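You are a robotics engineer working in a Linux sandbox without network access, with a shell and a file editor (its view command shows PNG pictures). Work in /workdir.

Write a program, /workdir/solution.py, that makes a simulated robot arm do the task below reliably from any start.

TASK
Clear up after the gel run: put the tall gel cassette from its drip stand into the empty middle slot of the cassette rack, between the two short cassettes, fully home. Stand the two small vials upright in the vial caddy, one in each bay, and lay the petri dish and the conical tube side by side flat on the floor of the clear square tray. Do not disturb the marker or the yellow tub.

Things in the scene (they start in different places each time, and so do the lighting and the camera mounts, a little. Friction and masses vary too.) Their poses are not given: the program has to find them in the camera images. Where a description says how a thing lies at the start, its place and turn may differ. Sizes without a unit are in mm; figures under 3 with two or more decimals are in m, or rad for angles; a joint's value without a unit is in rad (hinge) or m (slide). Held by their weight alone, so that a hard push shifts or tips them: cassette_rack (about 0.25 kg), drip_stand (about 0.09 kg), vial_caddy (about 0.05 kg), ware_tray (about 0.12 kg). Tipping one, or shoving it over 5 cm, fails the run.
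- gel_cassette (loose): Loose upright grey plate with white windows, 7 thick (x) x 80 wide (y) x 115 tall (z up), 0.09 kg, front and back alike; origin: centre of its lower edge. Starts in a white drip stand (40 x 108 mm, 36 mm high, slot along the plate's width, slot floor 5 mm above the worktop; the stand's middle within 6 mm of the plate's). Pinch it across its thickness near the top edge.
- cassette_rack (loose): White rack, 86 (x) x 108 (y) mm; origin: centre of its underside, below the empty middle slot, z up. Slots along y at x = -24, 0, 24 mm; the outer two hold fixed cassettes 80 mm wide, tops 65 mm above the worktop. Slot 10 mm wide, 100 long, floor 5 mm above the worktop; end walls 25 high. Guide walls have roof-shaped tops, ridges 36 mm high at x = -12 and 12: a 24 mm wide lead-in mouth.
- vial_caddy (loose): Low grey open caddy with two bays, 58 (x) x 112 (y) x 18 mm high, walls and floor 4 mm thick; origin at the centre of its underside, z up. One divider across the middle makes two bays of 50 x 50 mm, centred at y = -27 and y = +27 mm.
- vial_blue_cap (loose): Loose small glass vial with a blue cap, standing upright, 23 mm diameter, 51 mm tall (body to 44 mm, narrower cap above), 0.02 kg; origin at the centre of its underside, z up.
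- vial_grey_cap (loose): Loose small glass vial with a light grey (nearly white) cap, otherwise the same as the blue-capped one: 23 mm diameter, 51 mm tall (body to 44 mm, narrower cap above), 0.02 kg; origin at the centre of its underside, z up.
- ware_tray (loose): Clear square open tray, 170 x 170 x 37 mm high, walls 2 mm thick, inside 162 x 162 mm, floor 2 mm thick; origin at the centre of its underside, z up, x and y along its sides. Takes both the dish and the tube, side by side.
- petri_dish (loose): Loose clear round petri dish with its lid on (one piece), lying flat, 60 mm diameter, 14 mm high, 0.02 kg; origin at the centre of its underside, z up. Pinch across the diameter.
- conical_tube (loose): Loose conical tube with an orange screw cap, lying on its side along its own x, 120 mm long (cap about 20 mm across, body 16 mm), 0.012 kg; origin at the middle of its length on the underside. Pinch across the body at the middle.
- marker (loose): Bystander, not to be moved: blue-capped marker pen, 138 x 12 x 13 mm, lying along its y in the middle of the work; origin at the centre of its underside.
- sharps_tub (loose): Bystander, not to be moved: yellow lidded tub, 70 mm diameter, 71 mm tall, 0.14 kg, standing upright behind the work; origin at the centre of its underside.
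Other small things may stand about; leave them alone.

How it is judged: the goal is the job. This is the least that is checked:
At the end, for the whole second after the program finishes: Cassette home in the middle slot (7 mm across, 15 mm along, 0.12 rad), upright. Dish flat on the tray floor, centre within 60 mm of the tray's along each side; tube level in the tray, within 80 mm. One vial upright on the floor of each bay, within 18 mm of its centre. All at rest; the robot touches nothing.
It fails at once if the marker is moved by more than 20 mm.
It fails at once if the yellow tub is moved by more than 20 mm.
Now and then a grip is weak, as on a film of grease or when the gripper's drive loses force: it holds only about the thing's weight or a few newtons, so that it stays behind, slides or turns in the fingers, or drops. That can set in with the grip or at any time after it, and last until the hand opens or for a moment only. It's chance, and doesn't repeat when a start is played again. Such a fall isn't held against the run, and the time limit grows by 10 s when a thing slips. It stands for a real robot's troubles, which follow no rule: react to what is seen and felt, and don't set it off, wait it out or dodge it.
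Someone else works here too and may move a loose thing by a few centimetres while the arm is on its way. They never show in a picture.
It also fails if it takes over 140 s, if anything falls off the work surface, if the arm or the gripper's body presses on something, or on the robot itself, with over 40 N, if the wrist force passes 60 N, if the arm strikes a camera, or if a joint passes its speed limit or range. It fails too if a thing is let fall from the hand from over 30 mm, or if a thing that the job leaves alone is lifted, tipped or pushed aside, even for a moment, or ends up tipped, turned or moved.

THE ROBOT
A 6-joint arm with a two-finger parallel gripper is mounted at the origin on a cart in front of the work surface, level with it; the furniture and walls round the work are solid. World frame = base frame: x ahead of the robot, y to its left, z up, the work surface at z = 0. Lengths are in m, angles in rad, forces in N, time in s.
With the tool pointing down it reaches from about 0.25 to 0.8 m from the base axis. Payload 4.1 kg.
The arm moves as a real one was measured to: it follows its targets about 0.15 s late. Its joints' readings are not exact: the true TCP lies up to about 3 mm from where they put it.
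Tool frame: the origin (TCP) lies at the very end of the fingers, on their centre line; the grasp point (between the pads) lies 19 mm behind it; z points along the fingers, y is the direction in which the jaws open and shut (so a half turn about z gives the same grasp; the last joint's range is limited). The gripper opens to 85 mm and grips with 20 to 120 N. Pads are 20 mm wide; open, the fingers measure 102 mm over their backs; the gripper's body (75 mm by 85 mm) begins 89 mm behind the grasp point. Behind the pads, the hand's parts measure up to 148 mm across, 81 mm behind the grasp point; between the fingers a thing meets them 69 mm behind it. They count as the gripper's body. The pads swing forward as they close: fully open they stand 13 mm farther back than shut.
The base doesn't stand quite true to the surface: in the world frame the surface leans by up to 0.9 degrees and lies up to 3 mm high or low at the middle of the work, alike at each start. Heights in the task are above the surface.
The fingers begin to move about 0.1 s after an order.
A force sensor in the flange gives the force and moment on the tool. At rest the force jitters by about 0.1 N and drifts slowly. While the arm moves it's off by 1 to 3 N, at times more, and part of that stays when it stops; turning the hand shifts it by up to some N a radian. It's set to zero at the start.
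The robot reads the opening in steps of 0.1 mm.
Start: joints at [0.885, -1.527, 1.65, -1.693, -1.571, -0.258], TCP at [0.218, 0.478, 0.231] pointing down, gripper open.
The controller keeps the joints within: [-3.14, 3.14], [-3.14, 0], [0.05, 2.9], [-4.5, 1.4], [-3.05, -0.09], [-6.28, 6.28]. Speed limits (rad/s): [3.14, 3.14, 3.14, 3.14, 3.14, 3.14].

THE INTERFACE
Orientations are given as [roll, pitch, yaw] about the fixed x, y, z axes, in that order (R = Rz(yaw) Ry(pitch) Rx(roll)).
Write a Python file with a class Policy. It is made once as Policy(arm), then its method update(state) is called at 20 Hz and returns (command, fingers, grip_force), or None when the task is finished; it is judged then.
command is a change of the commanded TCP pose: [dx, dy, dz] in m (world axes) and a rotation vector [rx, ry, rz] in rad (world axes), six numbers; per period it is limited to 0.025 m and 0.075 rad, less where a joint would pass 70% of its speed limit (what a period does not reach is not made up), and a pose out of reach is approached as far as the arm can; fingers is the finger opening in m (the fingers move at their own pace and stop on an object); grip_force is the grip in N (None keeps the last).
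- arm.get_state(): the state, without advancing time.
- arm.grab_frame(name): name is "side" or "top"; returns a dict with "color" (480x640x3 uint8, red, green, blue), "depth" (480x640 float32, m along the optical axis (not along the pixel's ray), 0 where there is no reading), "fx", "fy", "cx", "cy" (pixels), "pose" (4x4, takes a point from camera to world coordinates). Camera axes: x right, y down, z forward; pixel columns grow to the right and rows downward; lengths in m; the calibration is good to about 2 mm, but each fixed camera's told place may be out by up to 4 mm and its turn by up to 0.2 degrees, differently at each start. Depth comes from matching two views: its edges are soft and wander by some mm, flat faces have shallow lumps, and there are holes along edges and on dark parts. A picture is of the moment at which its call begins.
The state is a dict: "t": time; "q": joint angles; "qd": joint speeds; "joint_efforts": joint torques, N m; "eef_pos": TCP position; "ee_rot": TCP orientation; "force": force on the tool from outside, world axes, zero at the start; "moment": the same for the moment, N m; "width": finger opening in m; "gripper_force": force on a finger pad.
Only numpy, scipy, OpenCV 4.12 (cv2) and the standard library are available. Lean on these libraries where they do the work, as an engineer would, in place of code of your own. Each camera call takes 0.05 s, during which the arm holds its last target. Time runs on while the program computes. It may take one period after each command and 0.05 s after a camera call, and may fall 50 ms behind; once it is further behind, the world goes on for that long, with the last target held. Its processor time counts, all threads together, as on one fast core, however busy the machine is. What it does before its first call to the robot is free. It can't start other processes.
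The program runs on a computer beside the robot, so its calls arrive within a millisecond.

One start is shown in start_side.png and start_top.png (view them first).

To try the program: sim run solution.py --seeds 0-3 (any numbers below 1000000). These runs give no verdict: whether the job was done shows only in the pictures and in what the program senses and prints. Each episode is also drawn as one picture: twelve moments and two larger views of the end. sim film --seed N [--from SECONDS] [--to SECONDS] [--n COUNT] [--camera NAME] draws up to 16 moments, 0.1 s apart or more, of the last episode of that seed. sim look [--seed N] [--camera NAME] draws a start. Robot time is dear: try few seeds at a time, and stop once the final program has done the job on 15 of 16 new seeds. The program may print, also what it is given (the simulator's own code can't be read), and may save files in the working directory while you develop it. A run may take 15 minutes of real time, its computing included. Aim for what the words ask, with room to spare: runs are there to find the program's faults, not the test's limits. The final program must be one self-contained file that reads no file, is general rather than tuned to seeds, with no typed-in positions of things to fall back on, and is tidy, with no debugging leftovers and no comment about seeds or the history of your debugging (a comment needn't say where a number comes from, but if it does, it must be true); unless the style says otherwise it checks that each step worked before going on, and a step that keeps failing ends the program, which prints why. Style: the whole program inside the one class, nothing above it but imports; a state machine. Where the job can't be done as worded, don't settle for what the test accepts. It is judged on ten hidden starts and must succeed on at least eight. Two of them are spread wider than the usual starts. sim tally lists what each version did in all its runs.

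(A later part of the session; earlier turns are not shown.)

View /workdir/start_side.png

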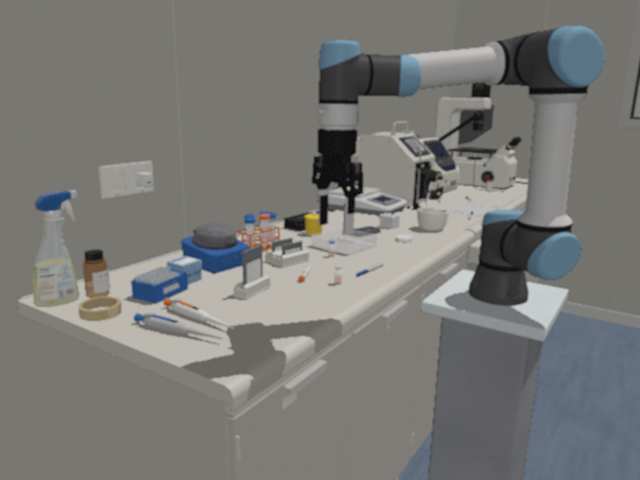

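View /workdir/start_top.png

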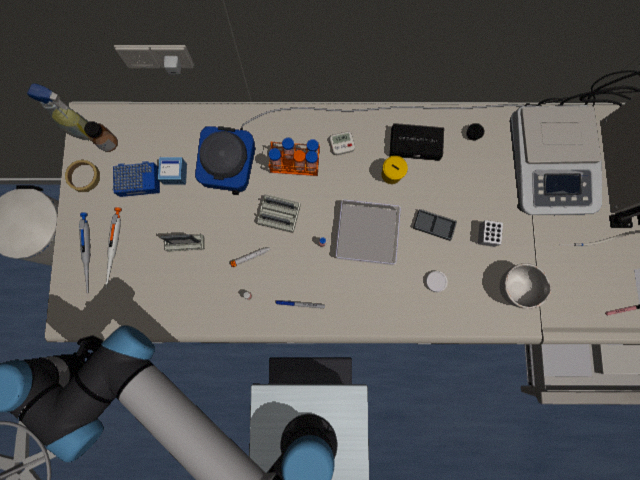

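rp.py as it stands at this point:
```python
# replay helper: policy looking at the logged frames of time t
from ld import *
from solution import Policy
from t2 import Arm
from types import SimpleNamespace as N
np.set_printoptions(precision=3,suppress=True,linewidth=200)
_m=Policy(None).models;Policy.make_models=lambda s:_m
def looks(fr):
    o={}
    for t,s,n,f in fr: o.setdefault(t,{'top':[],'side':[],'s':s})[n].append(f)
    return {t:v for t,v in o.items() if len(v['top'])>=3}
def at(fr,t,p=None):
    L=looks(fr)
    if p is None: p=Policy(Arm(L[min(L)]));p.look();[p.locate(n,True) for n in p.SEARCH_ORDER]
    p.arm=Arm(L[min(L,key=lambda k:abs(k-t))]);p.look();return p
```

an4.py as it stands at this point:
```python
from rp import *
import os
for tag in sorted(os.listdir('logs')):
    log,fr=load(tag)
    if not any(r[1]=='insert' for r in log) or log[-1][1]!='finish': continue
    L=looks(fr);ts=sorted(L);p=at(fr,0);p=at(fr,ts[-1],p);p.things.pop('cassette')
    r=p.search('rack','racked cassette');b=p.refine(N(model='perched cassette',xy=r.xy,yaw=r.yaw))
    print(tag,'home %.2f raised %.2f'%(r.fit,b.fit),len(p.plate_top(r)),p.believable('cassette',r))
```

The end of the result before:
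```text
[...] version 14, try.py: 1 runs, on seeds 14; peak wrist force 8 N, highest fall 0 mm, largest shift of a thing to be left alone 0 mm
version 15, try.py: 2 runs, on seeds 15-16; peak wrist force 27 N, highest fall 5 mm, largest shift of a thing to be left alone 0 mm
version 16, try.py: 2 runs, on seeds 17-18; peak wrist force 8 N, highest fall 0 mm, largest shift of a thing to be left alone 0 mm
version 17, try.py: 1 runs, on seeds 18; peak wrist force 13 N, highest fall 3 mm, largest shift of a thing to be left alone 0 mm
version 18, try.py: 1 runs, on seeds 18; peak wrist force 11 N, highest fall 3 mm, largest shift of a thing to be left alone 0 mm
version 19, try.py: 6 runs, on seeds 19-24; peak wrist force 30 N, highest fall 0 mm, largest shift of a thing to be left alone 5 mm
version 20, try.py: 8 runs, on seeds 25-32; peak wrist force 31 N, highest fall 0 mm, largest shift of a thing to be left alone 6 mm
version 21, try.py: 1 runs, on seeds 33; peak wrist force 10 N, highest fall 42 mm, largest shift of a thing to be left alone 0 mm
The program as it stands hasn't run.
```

```bash
cd /workdir && sed -n 308,620p solution.py
```

```bash
cd /workdir && sed -n 620,892p solution.py
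```

```bash
cd /workdir && cat > an5.py <<'E'
from rp import *
T=[]
for tag in ['0.333_1.354']:
    log,fr=load(tag)
    L=looks(fr);ts=sorted(L);p=at(fr,0);r0=p.things['rack'];print(r0.xy,r0.yaw);p=at(fr,ts[-1],p);p.things.pop('cassette')
    g=N(model='racked cassette',xy=r0.xy,yaw=r0.yaw)
    r=p.fit('rack',g);b=p.refine(N(model='perched cassette',xy=r.xy,yaw=r.yaw));r2=p.refine(r)
    for x in(r,b,r2):print(x.model,x.xy,x.yaw,x.fit,x.quality,x.tall)
    print(np.percentile(p.plate_top(r)[:,2],[50,75,90,98]))
    for c in('top','side'):T.append(crop(L[ts[-1]][c][0],np.r_[r.xy,.05],60,4))
sheet(T,2)
E
python3 an5.py; python3 an4.py
```

```text
        return "survey"

    def finish(self):
        yield from self.wait(.2)
        self.say("done: everything is in place")

    def give_up(self):
        yield from self.rise()
        undone = ", ".join(name for name in self.HOME if not self.in_place(name))
        self.say(f"giving up; not in place: {undone}; last trouble: {self.reason}")

    # ------------------------------------------------------------------ motion

    @staticmethod
    def turn(yaw):
        c, s = np.cos(yaw), np.sin(yaw)
        return np.array([[c, -s], [s, c]])

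    @staticmethod
    def attitude(pose):
        return Rotation.from_euler("xyz", [np.pi, pose[4], pose[3]])

    @staticmethod
    def at(pose, z):
        return np.r_[pose[:2], z, pose[3:]]

    @staticmethod
    def setback(opening):
        """How far the fingertips stand behind the TCP at this opening."""
        return max(.013 * ((opening - .015) / .07) ** 2, 0.)

    def droop(self, opening, tilt):
        """How far the lowest corner of the fingers lies below the TCP."""
        return .011 * abs(np.sin(tilt)) - self.setback(opening) * np.cos(tilt)

    def felt_height(self, xy):
        if not self.touches:
            return 0.
        weights = [1 / (np.sum((at - xy) ** 2) + .05 ** 2) for at, _ in self.touches]
        return np.average([dz for _, dz in self.touches], weights=weights)

    def to_robot(self, pose):
        return np.r_[pose[:2] - self.offset, pose[2] + self.surface(pose) + self.felt_height(pose[:2]), pose[3:]]

    def step_to(self, pose):
        turn = (self.attitude(pose) * self.attitude(self.target).inv()).as_rotvec()
        command = np.r_[pose[:3] - self.target[:3], turn]
        self.target = np.array(pose, float)
        return command

    def wait(self, seconds):
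        for _ in range(round(seconds / self.DT)):
            yield np.zeros(6)

    def settle(self):
        """Wait for the arm to arrive; should it stop short, make up what the controller left out."""
        for i in range(40):
            short = self.target[:3] - self.now["eef_pos"]
            turn = (self.attitude(self.target) * Rotation.from_euler("xyz", self.now["ee_rot"]).inv()).as_rotvec()
            still = abs(self.now["qd"]).max() < .03
            slack = .0007 if i < 12 else .002
            if still and np.linalg.norm(short) < slack and np.linalg.norm(turn) < .01:
                return
            yield np.r_[short.clip(-.012, .012), turn.clip(-.04, .04)] * (still and i in (12, 20, 28))

    def move(self, goal, speed=.25):
        """Move smoothly in a straight line; back off and return False on a bump."""
        start, change = self.target.copy(), goal - self.target
        distance, angle = np.linalg.norm(change[:3]), np.linalg.norm(change[3:])
        heading = change[:3] / max(distance, 1e-6) * (distance > .002)
        swing = abs(np.arctan2(goal[1], goal[0]) - np.arctan2(start[1], start[0]))
        seconds = np.pi / 2 * max(distance / speed, angle / 1.3, (angle + swing) / 1.8, abs(change[4]) / .8)
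        count = int(np.ceil(max(seconds, np.sqrt(distance / .35)) / self.DT))
        for i in range(1, count + 1):
            sudden, against = (np.array([self.forces[0], self.idle]) - self.forces[-1]) @ heading
            if i > 4 and sudden > 8 and against > 6:
                back = np.r_[self.now["eef_pos"] - .004 * heading, self.target[3:]]
                while (gap := np.linalg.norm(back - self.target)) > 1e-6:
                    yield self.step_to(self.target + (back - self.target) * min(1, .02 / gap))
                return False
            yield self.step_to(start + change * (1 - np.cos(np.pi * i / count)) / 2)
        return True

    def travel(self, goal, height):
        """Rise to the given height, move across to above the goal with the hand upright, then tilt it."""
        start, goal = self.at(self.target, max(height, self.target[2])), self.at(goal, height)
        line = np.linspace(np.r_[start[:4], 0], np.r_[goal[:4], 0], 21)
        radii = np.linalg.norm(line[:, :2], axis=1)
        across = [line[-1]]
        if radii.min() < min(.32, radii[0], radii[-1]):      # go round the base, not past it
            nearest = line[radii.argmin()]
            across.insert(0, np.r_[nearest[:2] * .35 / radii.min(), nearest[2:]])
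        speed = .3 if self.holding else .42
        for pose, pace in [(start, .25), (line[0], .25), *((pose, speed) for pose in across), (goal, .25)]:
            if abs(pose - self.target).max() > .001 and not (yield from self.move(pose, pace)):
                return False
        return True

    def rise(self):
        height = self.surface(self.target) + self.CRUISE
        return (yield from self.travel(np.r_[self.target[:4], 0.], max(height, self.target[2])))

    def creep(self, z, limit=2.5):
        """Go down slowly towards z; on contact spring back and report it."""
        force, moment = np.mean(self.forces[-2:], 0), np.array(self.now["moment"])
        self.idle = force
        arm = self.attitude(self.target).apply((0, 0, self.FLANGE))
        if self.holding:
            arm += self.attitude(self.target).apply(self.job.foot)
        for _ in range(int((self.target[2] - z) / (self.CREEP * self.DT)) + 5):
            felt = self.now["force"] - force
            if felt[2] > limit or np.linalg.norm(felt) > 2 * limit:
                contact = SimpleNamespace(z=self.now["eef_pos"][2], force=felt)
                peak = self.now
                yield self.step_to(self.at(self.target, contact.z + .004))
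                peak = max(peak, self.now, key=lambda state: state["force"][2])
                turning = peak["moment"] - moment - np.cross(arm, peak["force"] - force)
                contact.lever = np.array([-turning[1], turning[0]]) / max(peak["force"][2] - force[2], limit)
                contact.twist = turning[2]
                yield self.step_to(self.at(self.target, contact.z + .002))
                yield from self.wait(.1)
                return contact
            yield self.step_to(self.at(self.target, max(z, self.target[2] - self.CREEP * self.DT)))
        return None

    def fingers(self, opening):
        """Open or close, and wait until the fingers have stopped."""
        self.opening, widths = opening, []
        while len(widths) < 30 and (len(widths) < 5 or np.ptp(widths[-3:]) > .0003):
            widths.append(self.now["width"])
            yield np.zeros(6)

    # ------------------------------------------------------------------ keeping out of the camera's way

    def arm_shadow(self, xy, z):
        """Discs on the worktop that the arm hides from the top camera, hand down at (xy, z).

        Each link is a row of balls (outward, sideways, height, radius) in the frame of the first joint.
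        """
        radius = np.sqrt(xy @ xy - .133 ** 2)
        frame = self.turn(np.arctan2(xy[1], xy[0]) - np.arctan2(.133, radius))
        out, up = radius - .1, z + .308 - .163
        span = np.hypot(out, up)
        lift = np.arctan2(up, out) + np.arccos(np.clip((.425 ** 2 + span ** 2 - .392 ** 2) / (.85 * span), -1, 1))
        elbow = .425 * np.cos(lift), .163 + .425 * np.sin(lift)
        links = [((0, .138, .163, .07), (elbow[0], .138, elbow[1], .07)),
                 ((elbow[0], 0, elbow[1], .06), (out, 0, z + .308, .05)),
                 ((out, 0, z + .308, .05), (out, .16, z + .308, .05)),
                 ((out - .02, .133, z + .33, .05), (radius, .133, z + .34, .05)),
                 ((radius, .133, z + .34, .05), (radius, .133, z + .1, .07)),
                 ((radius, .133, z + .1, .07), (radius, .133, z, .05))]
        balls = np.vstack([np.linspace(a, b, 6) for a, b in links])
        camera = self.view.pose[:3, 3]
        scale = camera[2] / (camera[2] - balls[:, 2])
        return camera[:2] + (balls[:, :2] @ frame.T - camera[:2]) * scale[:, None], balls[:, 3] * scale

    def viewpoint(self, points, spots, height, onward):
        """The spot, least out of the way, from which the arm hides none of the points."""
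        def cost(xy):
            centres, radii = self.arm_shadow(xy, height)
            gap = (np.linalg.norm(points[:, None] - centres, axis=2) - radii).min()
            way = np.linalg.norm(xy - self.target[:2]) + np.linalg.norm(xy - onward)
            return way + 30 * max(.04 - gap, 0)
        return min((xy for xy in spots if .33 < np.linalg.norm(xy) < .7), key=cost)

    def outline(self, thing):
        """Where a thing appears on the worktop as seen from the top camera."""
        points, camera = self.placed(thing), self.view.pose[:3, 3]
        flat = camera[:2] + (points[:, :2] - camera[:2]) * camera[2] / (camera[2] - points[:, 2:])
        hull = cv2.convexHull(np.float32(flat))[:, 0]
        return np.vstack([hull, (hull + np.roll(hull, 1, 0)) / 2])

    def look_at(self, name, onward=None):
        """Look from where the arm does not hide the thing, and update it and all else that is in view."""
        thing = self.things[name]
        nearest = .36 if self.holding else .24               # a held thing stays over the bench
        spots = [np.array([x, y]) for x in np.arange(nearest, .62, .06) for y in np.arange(-.48, .5, .06)]
        height = self.CRUISE + (self.job.hang if self.holding else 0)
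        xy = self.viewpoint(self.outline(thing), spots, height, thing.xy if onward is None else onward)
        yield from self.travel(np.r_[xy, 0, self.target[3], 0], height + self.surface(xy))
        yield from self.wait(.15)
        self.look()
        for other in [*self.HOME, "rack", "tray", "caddy"]:
            if other in self.things and (name in (other, self.HOME.get(other)) or self.in_view(self.things[other])):
                if not self.locate(other) and other == name:
                    self.locate(name, anywhere=True)
        return self.things[name] is not thing

    def in_view(self, thing):
        columns, rows = np.int32(self.project(self.placed(thing, "solid"))).T
        return not self.view.hidden[rows.clip(0, 479), columns.clip(0, 639)].any()

    def park(self):
        """Go beside the bench, where the arm hides nothing; on a repeated survey, to the other side."""
        side = np.sign(self.target[1]) * (-1 if self.tries["survey"] == 2 else 1)
        xy = np.array([.22, .42]) if side > 0 else np.array([.24, -.3])
        yield from self.travel(np.r_[xy, 0, self.target[3], 0], self.CRUISE + .02)

    # ------------------------------------------------------------------ planning

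    def in_place(self, name):
        thing, home = self.things.get(name), self.things.get(self.HOME[name])
        if thing is None or home is None:
            return False
        x, y = abs((thing.xy - home.xy) @ self.turn(home.yaw))
        if name == "cassette":
            return thing.model == "racked cassette" and x < .006 and y < .014
        if thing.model != name:
            return False
        if name == "dish":
            return max(x, y) < .054
        if name == "tube":
            return abs((self.placed(thing)[:, :2] - home.xy) @ self.turn(home.yaw)).max() < .087
        return x < .016 and abs(y - .027) < .016

    def over_caddy(self, thing):
        caddy = self.things.get("caddy")
        return caddy is not None and (abs((thing.xy - caddy.xy) @ self.turn(caddy.yaw)) < (.032, .059)).all()

    def hand_points(self, opening):
        """Points on the outside of the hand and wrist, in the tool frame."""
        half, back = opening / 2, self.setback(opening)
        rows = [(.011, half + out, back + up) for out in (0, .009) for up in (0, .012, .025)]
        rows += [(.014, half + .013, back + .04), (.018, half + .02, back + .055), (.02, max(half + .027, .05), .08),
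                 (.02, max(half + .032, .064), .1), (.02, half, .07), (.02, 0, .088), (.038, .02, .108)]
        rows += [(w, y, z) for z in (.108, .13, .155, .18, .21) for w, y in ((.043, 0), (.03, .042))]
        return np.array([(x, s * y, -z) for w, y, z in rows for x in (-w, 0, w) for s in (-1, 1)])

    def obstacles(self, skip=None):
        """Points filling everything that stands on the bench."""
        return np.vstack([self.clutter] + [self.placed(thing, "solid") for name, thing in self.things.items()
                                           if name != skip])

    def room_near(self, xy, skip=None):
        """A function giving the gap, up to 20 mm, between some points near xy and the obstacles."""
        points = self.obstacles(skip)
        tree = cKDTree(points[np.linalg.norm(points[:, :2] - xy, axis=1) < .25])
        return lambda probe: min(tree.query(probe, distance_upper_bound=.02)[0].min(), .02)

    def nearest_yaw(self, yaw, period=np.pi):
        """The equivalent yaw that is closest to the hand's, drawn towards the middle of the wrist's range."""
        about = np.clip(self.target[3], -1.8, 1.8)
        return about + (yaw - about + period / 2) % period - period / 2

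    def reachable(self, pose):
        """Whether the wrist, behind a tilted hand, is neither cramped nor stretched."""
        wrist = pose[:3] - self.attitude(pose).apply((0, 0, self.WRIST))
        return pose[4] == 0 or .31 < np.linalg.norm(wrist[:2]) < .76

    def pinches(self, name, thing):
        """How a thing that lies like this can be pinched.

        Each way is (turn from the thing's x, place along its x, fingertip height, tilt, swing): swing is the
        turn about the jaws' axis that sets the thing right, or lays it flat if it cannot be stood up at once.
        """
        m = self.models[thing.model]
        any_way = np.radians(np.arange(0, 180, 12))
        if thing.model == name == "dish":
            return [(turn, 0, .0015, 0, 0) for turn in any_way]
        if thing.model == name == "tube":
            return [(0, along, .0015, 0, 0) for along in (.004, .016, -.008)]
        if name == "cassette" and m.pitch is None:
            return [(np.pi / 2, 0, m.height - .035, 0, 0)]
        if m.pitch is None:
            return [(turn, 0, .02, 0, 0) for turn in any_way]
        if "vial" in name and self.over_caddy(thing):        # by the raised end, clear of the caddy's rim
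            return [(0, np.copysign(along, m.pitch), .0205, 0, -m.pitch) for along in (.008, .012)]
        ways = []
        if m.pitch == 0:
            along = .033 if name == "cassette" else 0
            ways = [(0, along, .0015 + self.droop(0, tilt), tilt, np.pi / 2) for tilt in np.radians((45, 33))]
        return ways + [(0, along, max(m.middle + along * np.tan(m.pitch) - .013, .0015), 0, -m.pitch)
                       for along in m.radius * np.array([0, .3, -.3])]

    def plan_grasp(self, name):
        """Of the ways to pinch a thing, the one that leaves the fingers most room.

        The fingers creep down between the heights `top` and `slow`, or on to the worktop if `probe` is set;
        a contact above `highest` means that they have landed on something.
        """
        thing = self.things[name]
        m = self.models[thing.model]
        width, openings = {
            "dish": (.06, (.085, .078, .072)),
            "tube": (.016, (.05, .04, .033, .027)),
            "cassette": (.007, (.05, .036)) if m.pitch is None else (.08, (.085,)),
        }.get(name, (.023, (.06, .048, .038)))
        axis = self.turn(thing.yaw)[:, 0]
        gap, options = self.room_near(thing.xy, name), []
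        for opening in openings:
            hand = self.hand_points(opening)
            for turn, along, tip, tilt, swing in self.pinches(name, thing):
                yaw = self.nearest_yaw(thing.yaw + turn)
                sense = np.sign(np.cos(yaw - thing.yaw - turn))
                pose = np.r_[thing.xy + along * axis, tip, yaw, sense * tilt]
                pose[:3] += self.attitude(pose).apply((0, 0, self.setback(width)))
                spare = .011 if m.pitch else 0               # by this much the fingers may stop short
                room = gap(self.attitude(pose).apply(hand) + pose[:3] + (0, 0, spare))
                lay_down = m.pitch is not None and self.HOME[name] != "tray" and not tilt
                score = (min(room, (opening - width) / 2 + .002) - .001 * abs(yaw - self.target[3])
                         + .001 * tilt - .05 * abs(along) * (not tilt) + .02 * (bool(tilt) and room > .004))
                if "vial" in name:                           # not turned on the way, camera errors cancel
                    score -= .005 * abs(np.cos(yaw - self.things["caddy"].yaw))
                if self.reachable(pose):
                    options.append((score, SimpleNamespace(pose=pose, room=room, opening=opening, tip=tip, spare=spare,
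                                                           swing=sense * swing, lay_down=lay_down)))
        job = max(options, key=lambda option: option[0])[1]
        job.name, job.thing, job.width, job.touches = name, thing, width, []
        if job.pose[4]:                                      # the foot is the point that is to be set down
            foot = np.r_[thing.xy + m.corners[:, 0].min() * axis, m.middle]
        else:
            foot = np.r_[thing.xy, m.underside]
        job.foot = self.attitude(job.pose).inv().apply(foot - job.pose[:3])
```

```text
        job.foot = self.attitude(job.pose).inv().apply(foot - job.pose[:3])
        job.hang = np.linalg.norm(job.foot) + .01 if job.swing else max(job.foot[2], 0)
        job.probe = not job.spare and job.tip - self.droop(0, job.pose[4]) < .004
        job.highest = min(job.tip + job.spare, m.middle) if job.spare else .003 * (width < .07)
        job.top, job.slow = m.height, m.height if m.pitch is None else 0
        pads = (self.attitude(job.pose).apply(self.hand_points(job.opening)[:36]) + job.pose[:3])[:, :2]
        others = self.obstacles(name)
        beside = others[cKDTree(pads).query(others[:, :2], distance_upper_bound=.01)[0] < .01, 2]
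        if beside.size and beside.max() > job.tip:
            job.top, job.slow = max(job.top, beside.max()), min(job.slow, beside.max())
        return job

    def placement(self, xy, floor, yaw, model):
        """The hand pose that puts the held thing's foot at xy, and the thing as it will then lie."""
        job = self.job
        pose = np.r_[xy, floor, yaw, job.pose[4] - job.swing]
        pose[:3] -= self.attitude(pose).apply(job.foot)
        return pose, SimpleNamespace(model=model, xy=xy, yaw=job.thing.yaw + yaw - job.pose[3])

    def plan_place(self):
        """Of the ways to put the held thing in its place, the one with most room."""
        job = self.job
        home, quarter = self.things[self.HOME[job.name]], np.pi / 2
        if home.model == "tray":
            floor, lead, opening = .002, .02, job.width + .016
            asides, twist = ((.031, .04), 0) if job.name == "dish" else ((.04, .02, .052), quarter)
            spots = [(self.turn(k * quarter) @ (aside, 0), k * quarter + twist) for aside in asides for k in range(4)]
        elif home.model == "caddy":
            floor, lead, opening = .004, .026, .044
            taken = [(self.things[name].xy - home.xy) @ self.turn(home.yaw)[:, 1]
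                     for name in ("blue vial", "grey vial") if self.in_place(name)]
            spots = [((0, y), twist) for y in (-.027, .027) for twist in np.radians(np.arange(0, 180, 15))
                     if not any(y * other > 0 for other in taken)]
        else:
            floor, lead, opening = .005, .068, min(job.width + .023, .085)
            spots = [((0, 0), 0 if job.swing else quarter)]
        gap, hand, options = self.room_near(home.xy), self.hand_points(opening), []
        for spot, twist in spots:
            for flip in (0, np.pi):
                yaw = self.nearest_yaw(home.yaw + twist + flip, 2 * np.pi)
                pose, thing = self.placement(home.xy + self.turn(home.yaw) @ spot, floor, yaw,
                                             "racked cassette" if job.name == "cassette" else job.name)
                room = gap(self.attitude(pose).apply(hand) + pose[:3])
                if home.model == "tray":
                    room = min(room, gap(self.placed(thing, "solid")))
                score = min(room, .014) - .0006 * abs(yaw - self.target[3]) - (not self.reachable(pose))
                if home.model == "caddy":                    # jaws across the caddy, clear of the other bay
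                    score -= .002 * abs(np.cos(twist))
                if job.name == "dish":                       # a quarter turn shows both axes of the camera's offset
                    score += .002 * abs(np.sin(yaw - job.pose[3]))
                options.append((score, pose, thing))
        _, pose, thing = max(options, key=lambda option: option[0])
        return SimpleNamespace(pose=pose, thing=thing, lead=lead, opening=opening)

    def plan_lay_down(self):
        """A clear patch of worktop on which to lay a fallen thing so that a tilted hand can take it."""
        job = self.job
        tree, options = cKDTree(self.obstacles()[:, :2]), []
        for xy in (np.array([x, y]) for x in np.arange(.36, .6, .03) for y in np.arange(-.42, .43, .03)):
            for twist in (-1.3, 0, 1.3):
                heading = np.arctan2(xy[1], xy[0]) + twist
                yaw = self.nearest_yaw(heading - job.thing.yaw + job.pose[3], 2 * np.pi)
                behind = self.turn(heading)[:, 0]
                clear = min(tree.query(xy)[0], tree.query(xy + .06 * behind)[0] + .02, .1)
                effort = .08 * np.linalg.norm(xy - self.target[:2]) + .004 * abs(yaw - self.target[3])
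                if .34 < np.linalg.norm(xy + .24 * behind) < .73:
                    options.append((clear - effort, xy, yaw))
        _, xy, yaw = max(options, key=lambda option: option[0])
        pose, thing = self.placement(xy, 0., yaw, f"{job.name} at 0")
        return SimpleNamespace(pose=pose, thing=thing, lead=.025, opening=min(job.width + .02, .085))

    def carry_height(self, goal):
        """TCP height at which the hand and the held thing clear everything on the way to the goal."""
        points, start = self.obstacles(), self.target[:2] + self.offset
        way = goal - start
        along = np.clip((points[:, :2] - start) @ way / (way @ way + 1e-9), 0, 1)
        aside = np.linalg.norm(points[:, :2] - start - along[:, None] * way, axis=1)
        load = points[aside < self.models[self.job.thing.model].radius + .025, 2].max(initial=0) + self.job.hang
        hand = (points[:, 2] - np.interp(aside, (.06, .09), (0, .07)))[aside < .1].max(initial=0)
        return max(load, hand) + .025 + max(self.surface(start), self.surface(goal)) + self.felt_height(goal)

    def learn_offset(self):
        """A round thing ends up centred between the jaws, so seeing it there calibrates the camera."""
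        job = self.job
        if self.models[job.thing.model].period:
            return
        carried = np.outer(self.turn(job.left[3])[:, 0], self.turn(job.picked[3])[:, 0])
        row, value = np.eye(2) - carried, self.things[job.name].xy - job.left[:2] - carried @ job.offset
        if np.linalg.norm(row @ self.offset - value) < (.01 if self.offset_rows else .02):
            self.offset_rows.append((row, value))
            rows, values = zip(*self.offset_rows, (.4 * np.eye(2), np.zeros(2)))
            self.offset = np.linalg.lstsq(np.vstack(rows), np.hstack(values), rcond=None)[0]

    # ------------------------------------------------------------------ models of the things

    def make_models(self):
        """Each thing as upright prisms (mm), with rough brightness and redness relative to the worktop."""
        def box(sx, sy, z0, z1, grey, red=0., x=0, y=0, side=None):
            outline = np.array([[-1, -1], [1, -1], [1, 1], [-1, 1]]) * (sx / 2, sy / 2) + (x, y)
            return outline, z0, z1, grey, grey if side is None else side, red

        def disc(d, z0, z1, grey, red=0., side=None):
            a = np.linspace(0, 2 * np.pi, 20, endpoint=False)
            return d / 2 * np.c_[np.cos(a), np.sin(a)], z0, z1, grey, grey if side is None else side, red

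        def walls(sx, sy, z, grey, side):
            return ([box(4, sy, 0, z, grey, x=s * (sx / 2 - 2), side=side) for s in (-1, 1)]
                    + [box(sx, 4, 0, z, grey, y=s * (sy / 2 - 2), side=side) for s in (-1, 1)])

        def rod(d, x0, x1, grey, red=0., axis=None):
            return [box(x1 - x0, d * k, 0, (axis or d / 2) + d * up, grey, red, x=(x0 + x1) / 2)
                    for k, up in ((1, .25), (.6, .47))]

        def pitched(boxes, degrees):
            """Boxes lying along x, with the +x end (or the -x end) raised, as a flight of steps."""
            cos, sin, steps = np.cos(np.radians(degrees)), np.sin(np.radians(degrees)), []
            lowest = min((outline[:, 0] * sin).min() for outline, *_ in boxes)
            for outline, z0, z1, grey, _, red in boxes:
                length, width = np.ptp(outline, axis=0)
                cuts = np.linspace(*outline[:2, 0], int(length * abs(sin) / 3) + 2)
                steps += [box((b - a) * cos, width, z0 + up, z1 + up, grey, red, x=(a + b) / 2 * cos)
                          for a, b in zip(cuts, cuts[1:]) for up in [(a + b) / 2 * sin - lowest]]
            return steps

        plate = [box(7, 80, 5, 120, -.8, side=-1.)]
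        tube = rod(16, -48, 47, .3, axis=9) + rod(9, -60, -48, .3, axis=8) + rod(20, 47, 60, -.2, 1.)
        stand = [box(15, 108, 0, 32, 0, x=x) for x in (-12.5, 12.5)]
        rack = ([box(86, 108, 0, 5, 0)] + [box(14, 108, 0, 32, .2, x=x, side=-.1) for x in (-36, -12, 12, 36)]
                + [box(86, 4, 0, 25, .2, y=y, side=-.1) for y in (-52, 52)]
                + [box(7, 80, 5, 65, -.8, x=x, side=-1.) for x in (-24, 24)])
        glass = [disc(23, 0, 22, -.4, .5), disc(23, 22, 44, -.3, .3)]
        parts = {                                            # name: (turn after which it looks the same, prisms)
            "tray": (90, [box(170, 170, 0, 2, -.25)] + walls(170, 170, 37, .1, -.25)),
            "caddy": (180, [box(58, 112, 0, 4, -.6), box(58, 4, 0, 18, -.6, side=-1.1)]
                      + walls(58, 112, 18, -.6, -1.1)),
            "rack": (180, rack),
            "stand": (180, stand),
            "cassette": (180, stand + plate),
            "racked cassette": (180, rack + plate),
            "perched cassette": (180, rack + [box(7, 80, 25, 140, -.8, side=-1.)]),
            "dish": (0, [disc(60, 0, 14, .3, side=-.2)]),
            "tube": (360, tube),
            "marker": (360, rod(12, -69, 21, .2) + rod(13, 21, 69, -1., -.6)),
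            "blue vial": (0, glass + [disc(18, 44, 51, -.4, -1.)]),
            "grey vial": (0, glass + [disc(18, 44, 51, .3)]),
        }
        models = {name: self.build_model(prisms, np.radians(period)) for name, (period, prisms) in parts.items()}
        models["cassette"].underside, models["perched cassette"].underside = .005, .025
        barrel = rod(23, -25.5, -2, -.2, .5) + rod(23, -2, 18.5, 0)
        fallen = {                                           # name: (thickness, pitches, boxes; the top end is +x)
            "dish": (14, (17, 33), [box(6, 2 * np.sqrt(900 - x * x), 0, 14, .3, x=x) for x in range(-27, 28, 6)]),
            "tube": (18, (-18, 18), tube),
            "blue vial": (23, (0, -20, 20, 42), barrel + rod(18, 18.5, 25.5, -.5, -1., axis=11.5)),
            "grey vial": (23, (0, -20, 20, 42), barrel + rod(18, 18.5, 25.5, .2, axis=11.5)),
            "cassette": (7, (0, 18, 35), [box(115, 80, 0, 7, -.55), box(61, 62, 7, 7.2, .05, x=-8)]),
        }
        for name, (thickness, pitches, boxes) in fallen.items():
            for pitch in pitches:
                m = models[f"{name} at {pitch}"] = self.build_model(pitched(boxes, pitch), 2 * np.pi)
                m.pitch = np.radians(pitch)
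                m.underside = m.corners[:, 0].max() * abs(np.tan(m.pitch))
                m.middle = m.underside + thickness / 2000
        return models

    def build_model(self, prisms, period):
        """Cut the prisms into level slices: painted from the lowest up, they give the view from above."""
        slices = sorted(((z / 1000, top if z == z1 else side, red, outline / 1000)
                         for outline, z0, z1, top, side, red in prisms
                         for z in np.linspace(z0, z1, int((z1 - z0) / 4) + 2)), key=lambda s: s[0])
        m = SimpleNamespace(period=period, templates=[], pitch=None, underside=0., middle=0.)
        m.paint = np.float32([(0, 0, 0)] + [s[:3] for s in slices])
        m.corners = np.vstack([np.c_[s[3], np.full(len(s[3]), s[0])] for s in slices])
        m.ends = np.cumsum([len(s[3]) for s in slices])
        m.radius, m.height = np.linalg.norm(m.corners[:, :2], axis=1).max(), m.corners[:, 2].max()
        rims = np.vstack([np.linspace((*a, z), (*b, z), int(np.linalg.norm(b - a) / .004) + 2)
                          for z, _, _, outline in slices if z > .005 for a, b in zip(outline, np.roll(outline, 1, 0))])
        m.solid = rims[np.unique(np.round(rims / .003), axis=0, return_index=True)[1]]
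        m.yaws = np.linspace(0, period, int(period * m.radius / .011) + 1, endpoint=False)
        half = int((m.radius + .012) / self.CELL) + 1
        for yaw in m.yaws:
            cells = m.corners[:, :2] @ self.turn(yaw).T / self.CELL + half
            image = self.paint(m, cells[:, ::-1] * 4 + 1.5, (8 * half + 4,) * 2)
            image[..., 0] = np.minimum(image[..., 0], self.SEARCH_CAP)
            image = cv2.resize(image, None, fx=.25, fy=.25, interpolation=cv2.INTER_AREA)
            mask = cv2.dilate(np.float32(image[..., 0] > .003), np.ones((5, 5)))
            image = cv2.GaussianBlur(image, (0, 0), 1.) * mask[..., None]
            m.templates.append((image[..., 0].copy(), mask, image[..., 2].copy()))
        return m

    @staticmethod
    def paint(model, pixels, shape):
        """Height, brightness and redness of a model whose corners fall on the given pixels."""
        index = np.zeros(shape, np.int32)
        corners = np.round(pixels * 16).astype(np.int32)
        for i, (start, end) in enumerate(zip(np.r_[0, model.ends], model.ends)):
            cv2.fillConvexPoly(index, corners[start:end], i + 1, cv2.LINE_8, 4)
        return model.paint[index]

    def placed(self, thing, which="corners", turned=0.):
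        points = getattr(self.models[thing.model], which)
        return np.c_[points[:, :2] @ self.turn(thing.yaw + turned).T + thing.xy, points[:, 2]]

    # ------------------------------------------------------------------ seeing

    def snapshot(self, camera, count):
        """The mean of a few frames, with a point for each pixel (heights above the worktop)."""
        frames = [self.arm.grab_frame(camera) for _ in range(count)]
        f = frames[0]
        hits = sum(np.float32(g["depth"] > 0) for g in frames)
        view = SimpleNamespace(pose=f["pose"], focal=np.array([f["fx"], f["fy"]]), centre=np.array([f["cx"], f["cy"]]),
                               depth=sum(g["depth"] for g in frames) / np.maximum(hits, 1), valid=hits >= count / 2,
                               color=sum(np.float32(g["color"]) for g in frames) / count)
        v, u = np.indices(hits.shape, np.float32)
        rays = cv2.merge([(u - float(f["cx"])) / float(f["fx"]) * view.depth,
                          (v - float(f["cy"])) / float(f["fy"]) * view.depth, view.depth])
        view.points = cv2.transform(rays, view.pose[:3])
        if self.plane is None:
            self.fit_worktop(view.points[view.valid])
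        view.points[..., 2] -= self.surface(view.points)
        return view

    def fit_worktop(self, points):
        p = points[(points[:, 0] > .25) & (points[:, 0] < .8) & (abs(points[:, 1]) < .6)][::3]
        design = np.c_[p[:, :2], np.ones(len(p))]
        self.plane = np.zeros(3)
        for band in (.02, .01, .005, .004, .004):
            near = abs(design @ self.plane - p[:, 2]) < band
            self.plane = np.linalg.lstsq(design[near], p[near, 2], rcond=None)[0]

    def surface(self, xy):
        return xy[..., 0] * self.plane[0] + xy[..., 1] * self.plane[1] + self.plane[2]

    def project(self, points, view=None):
        view, world = view or self.view, np.array(points, float)
        world[..., 2] += self.surface(world)
        camera = (world - view.pose[:3, 3]) @ view.pose[:3, :3]
        return camera[..., :2] / camera[..., 2:] * view.focal + view.centre

    def look(self):
        """Take pictures, and make maps of height and redness from the top one."""
        view = self.view = self.snapshot("top", 3)
        self.side = self.snapshot("side", 1)
        height = view.points[..., 2]
        view.hidden = cv2.dilate(np.uint8(view.valid & (height > self.ARM_ABOVE)), np.ones((13, 13))) > 0
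        view.known = view.valid & ~view.hidden
        view.height = np.where(view.known, np.maximum(height, -.005), 0).astype(np.float32)
        cells = np.round((view.points[..., :2] - self.CORNER) / self.CELL).astype(int)
        use = view.known & (height > -.01) & (cells >= 0).all(2) & (cells < self.GRID).all(2)
        flat = np.ravel_multi_index(cells[use].T, self.GRID)
        count = np.bincount(flat, minlength=np.prod(self.GRID)).reshape(self.GRID)
        gap, nearest = ndimage.distance_transform_edt(count == 0, return_indices=True)
        red = np.log((view.color[use, 0] + 10) / (view.color[use, 1] + 10))
        view.map, view.red = (
            np.float32((np.bincount(flat, values, count.size).reshape(self.GRID) / np.maximum(count, 1))[tuple(nearest)]
                       * (gap < 2)) for values in (height[use], red - np.median(red)))

    def without(self, things, margin):
        """The height map with these things wiped off."""
        heights = self.view.map.copy()
        for thing in things:
            cells = (self.placed(thing)[:, :2] - self.CORNER) / self.CELL
            hull = cv2.convexHull(np.int32(np.round(cells[:, ::-1])))
            cv2.polylines(heights, [hull], True, 0, margin)
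            if thing.model != "tray":
                cv2.fillConvexPoly(heights, hull, 0)
        return heights

    def map_clutter(self, first):
        """Columns of points for whatever stands about besides the known things."""
        heights = self.without(self.things.values(), 7)
        heights *= cv2.blur(heights, (3, 3)) > .008
        if first:
            self.bystanders = heights > 0
```

```text
[ 0.428 -0.34 ] -0.06252139777650512
racked cassette [ 0.43  -0.338] -0.027102773518014774 0.73046803 1.3113963603973389 0.8634640574455261
perched cassette [ 0.429 -0.337] -0.017907789847250652 0.7959817 1.3363627195358276 0.7622817158699036
racked cassette [ 0.43  -0.338] -0.023561144583112537 0.7657276 1.3463369607925415 0.8735780715942383
[0.09  0.098 0.102 0.105]
0.318_1.353 home 0.91 raised 0.86 148 True
0.321_1.355 home 0.96 raised 0.88 208 True
0.323_1.333 home 0.94 raised 0.90 310 True
0.326_1.349 home 0.96 raised 0.89 271 True
0.327_1.329 home 0.90 raised 0.83 218 True
0.331_1.351 home 0.88 raised 0.78 95 True
0.331_1.358 home 0.91 raised 0.85 130 True
0.333_1.354 home 0.74 raised 0.79 166 False
0.333_1.361 home 0.92 raised 0.86 221 True
0.334_1.358 home 0.93 raised 0.84 190 True
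0.336_1.359 home 0.93 raised 0.84 142 True
0.338_1.367 home 0.93 raised 0.87 175 True
0.345_1.352 home 0.93 raised 0.89 216 True
0.349_1.346 home 0.94 raised 0.85 176 True
0.350_1.337 home 0.95 raised 0.90 225 True
0.350_1.364 home 0.93 raised 0.88 157 True
0.351_1.337 home 0.91 raised 0.87 210 True
0.352_1.332 home 0.91 raised 0.88 188 True
0.352_1.353 home 0.91 raised 0.87 147 True
0.352_1.354 home 0.93 raised 0.85 153 True
0.353_1.328 home 0.93 raised 0.84 182 True
0.353_1.329 home 0.95 raised 0.88 179 True
0.354_1.364 home 0.89 raised 0.83 152 True
0.357_1.354 home 0.92 raised 0.83 144 True
```

View /workdir/a.png

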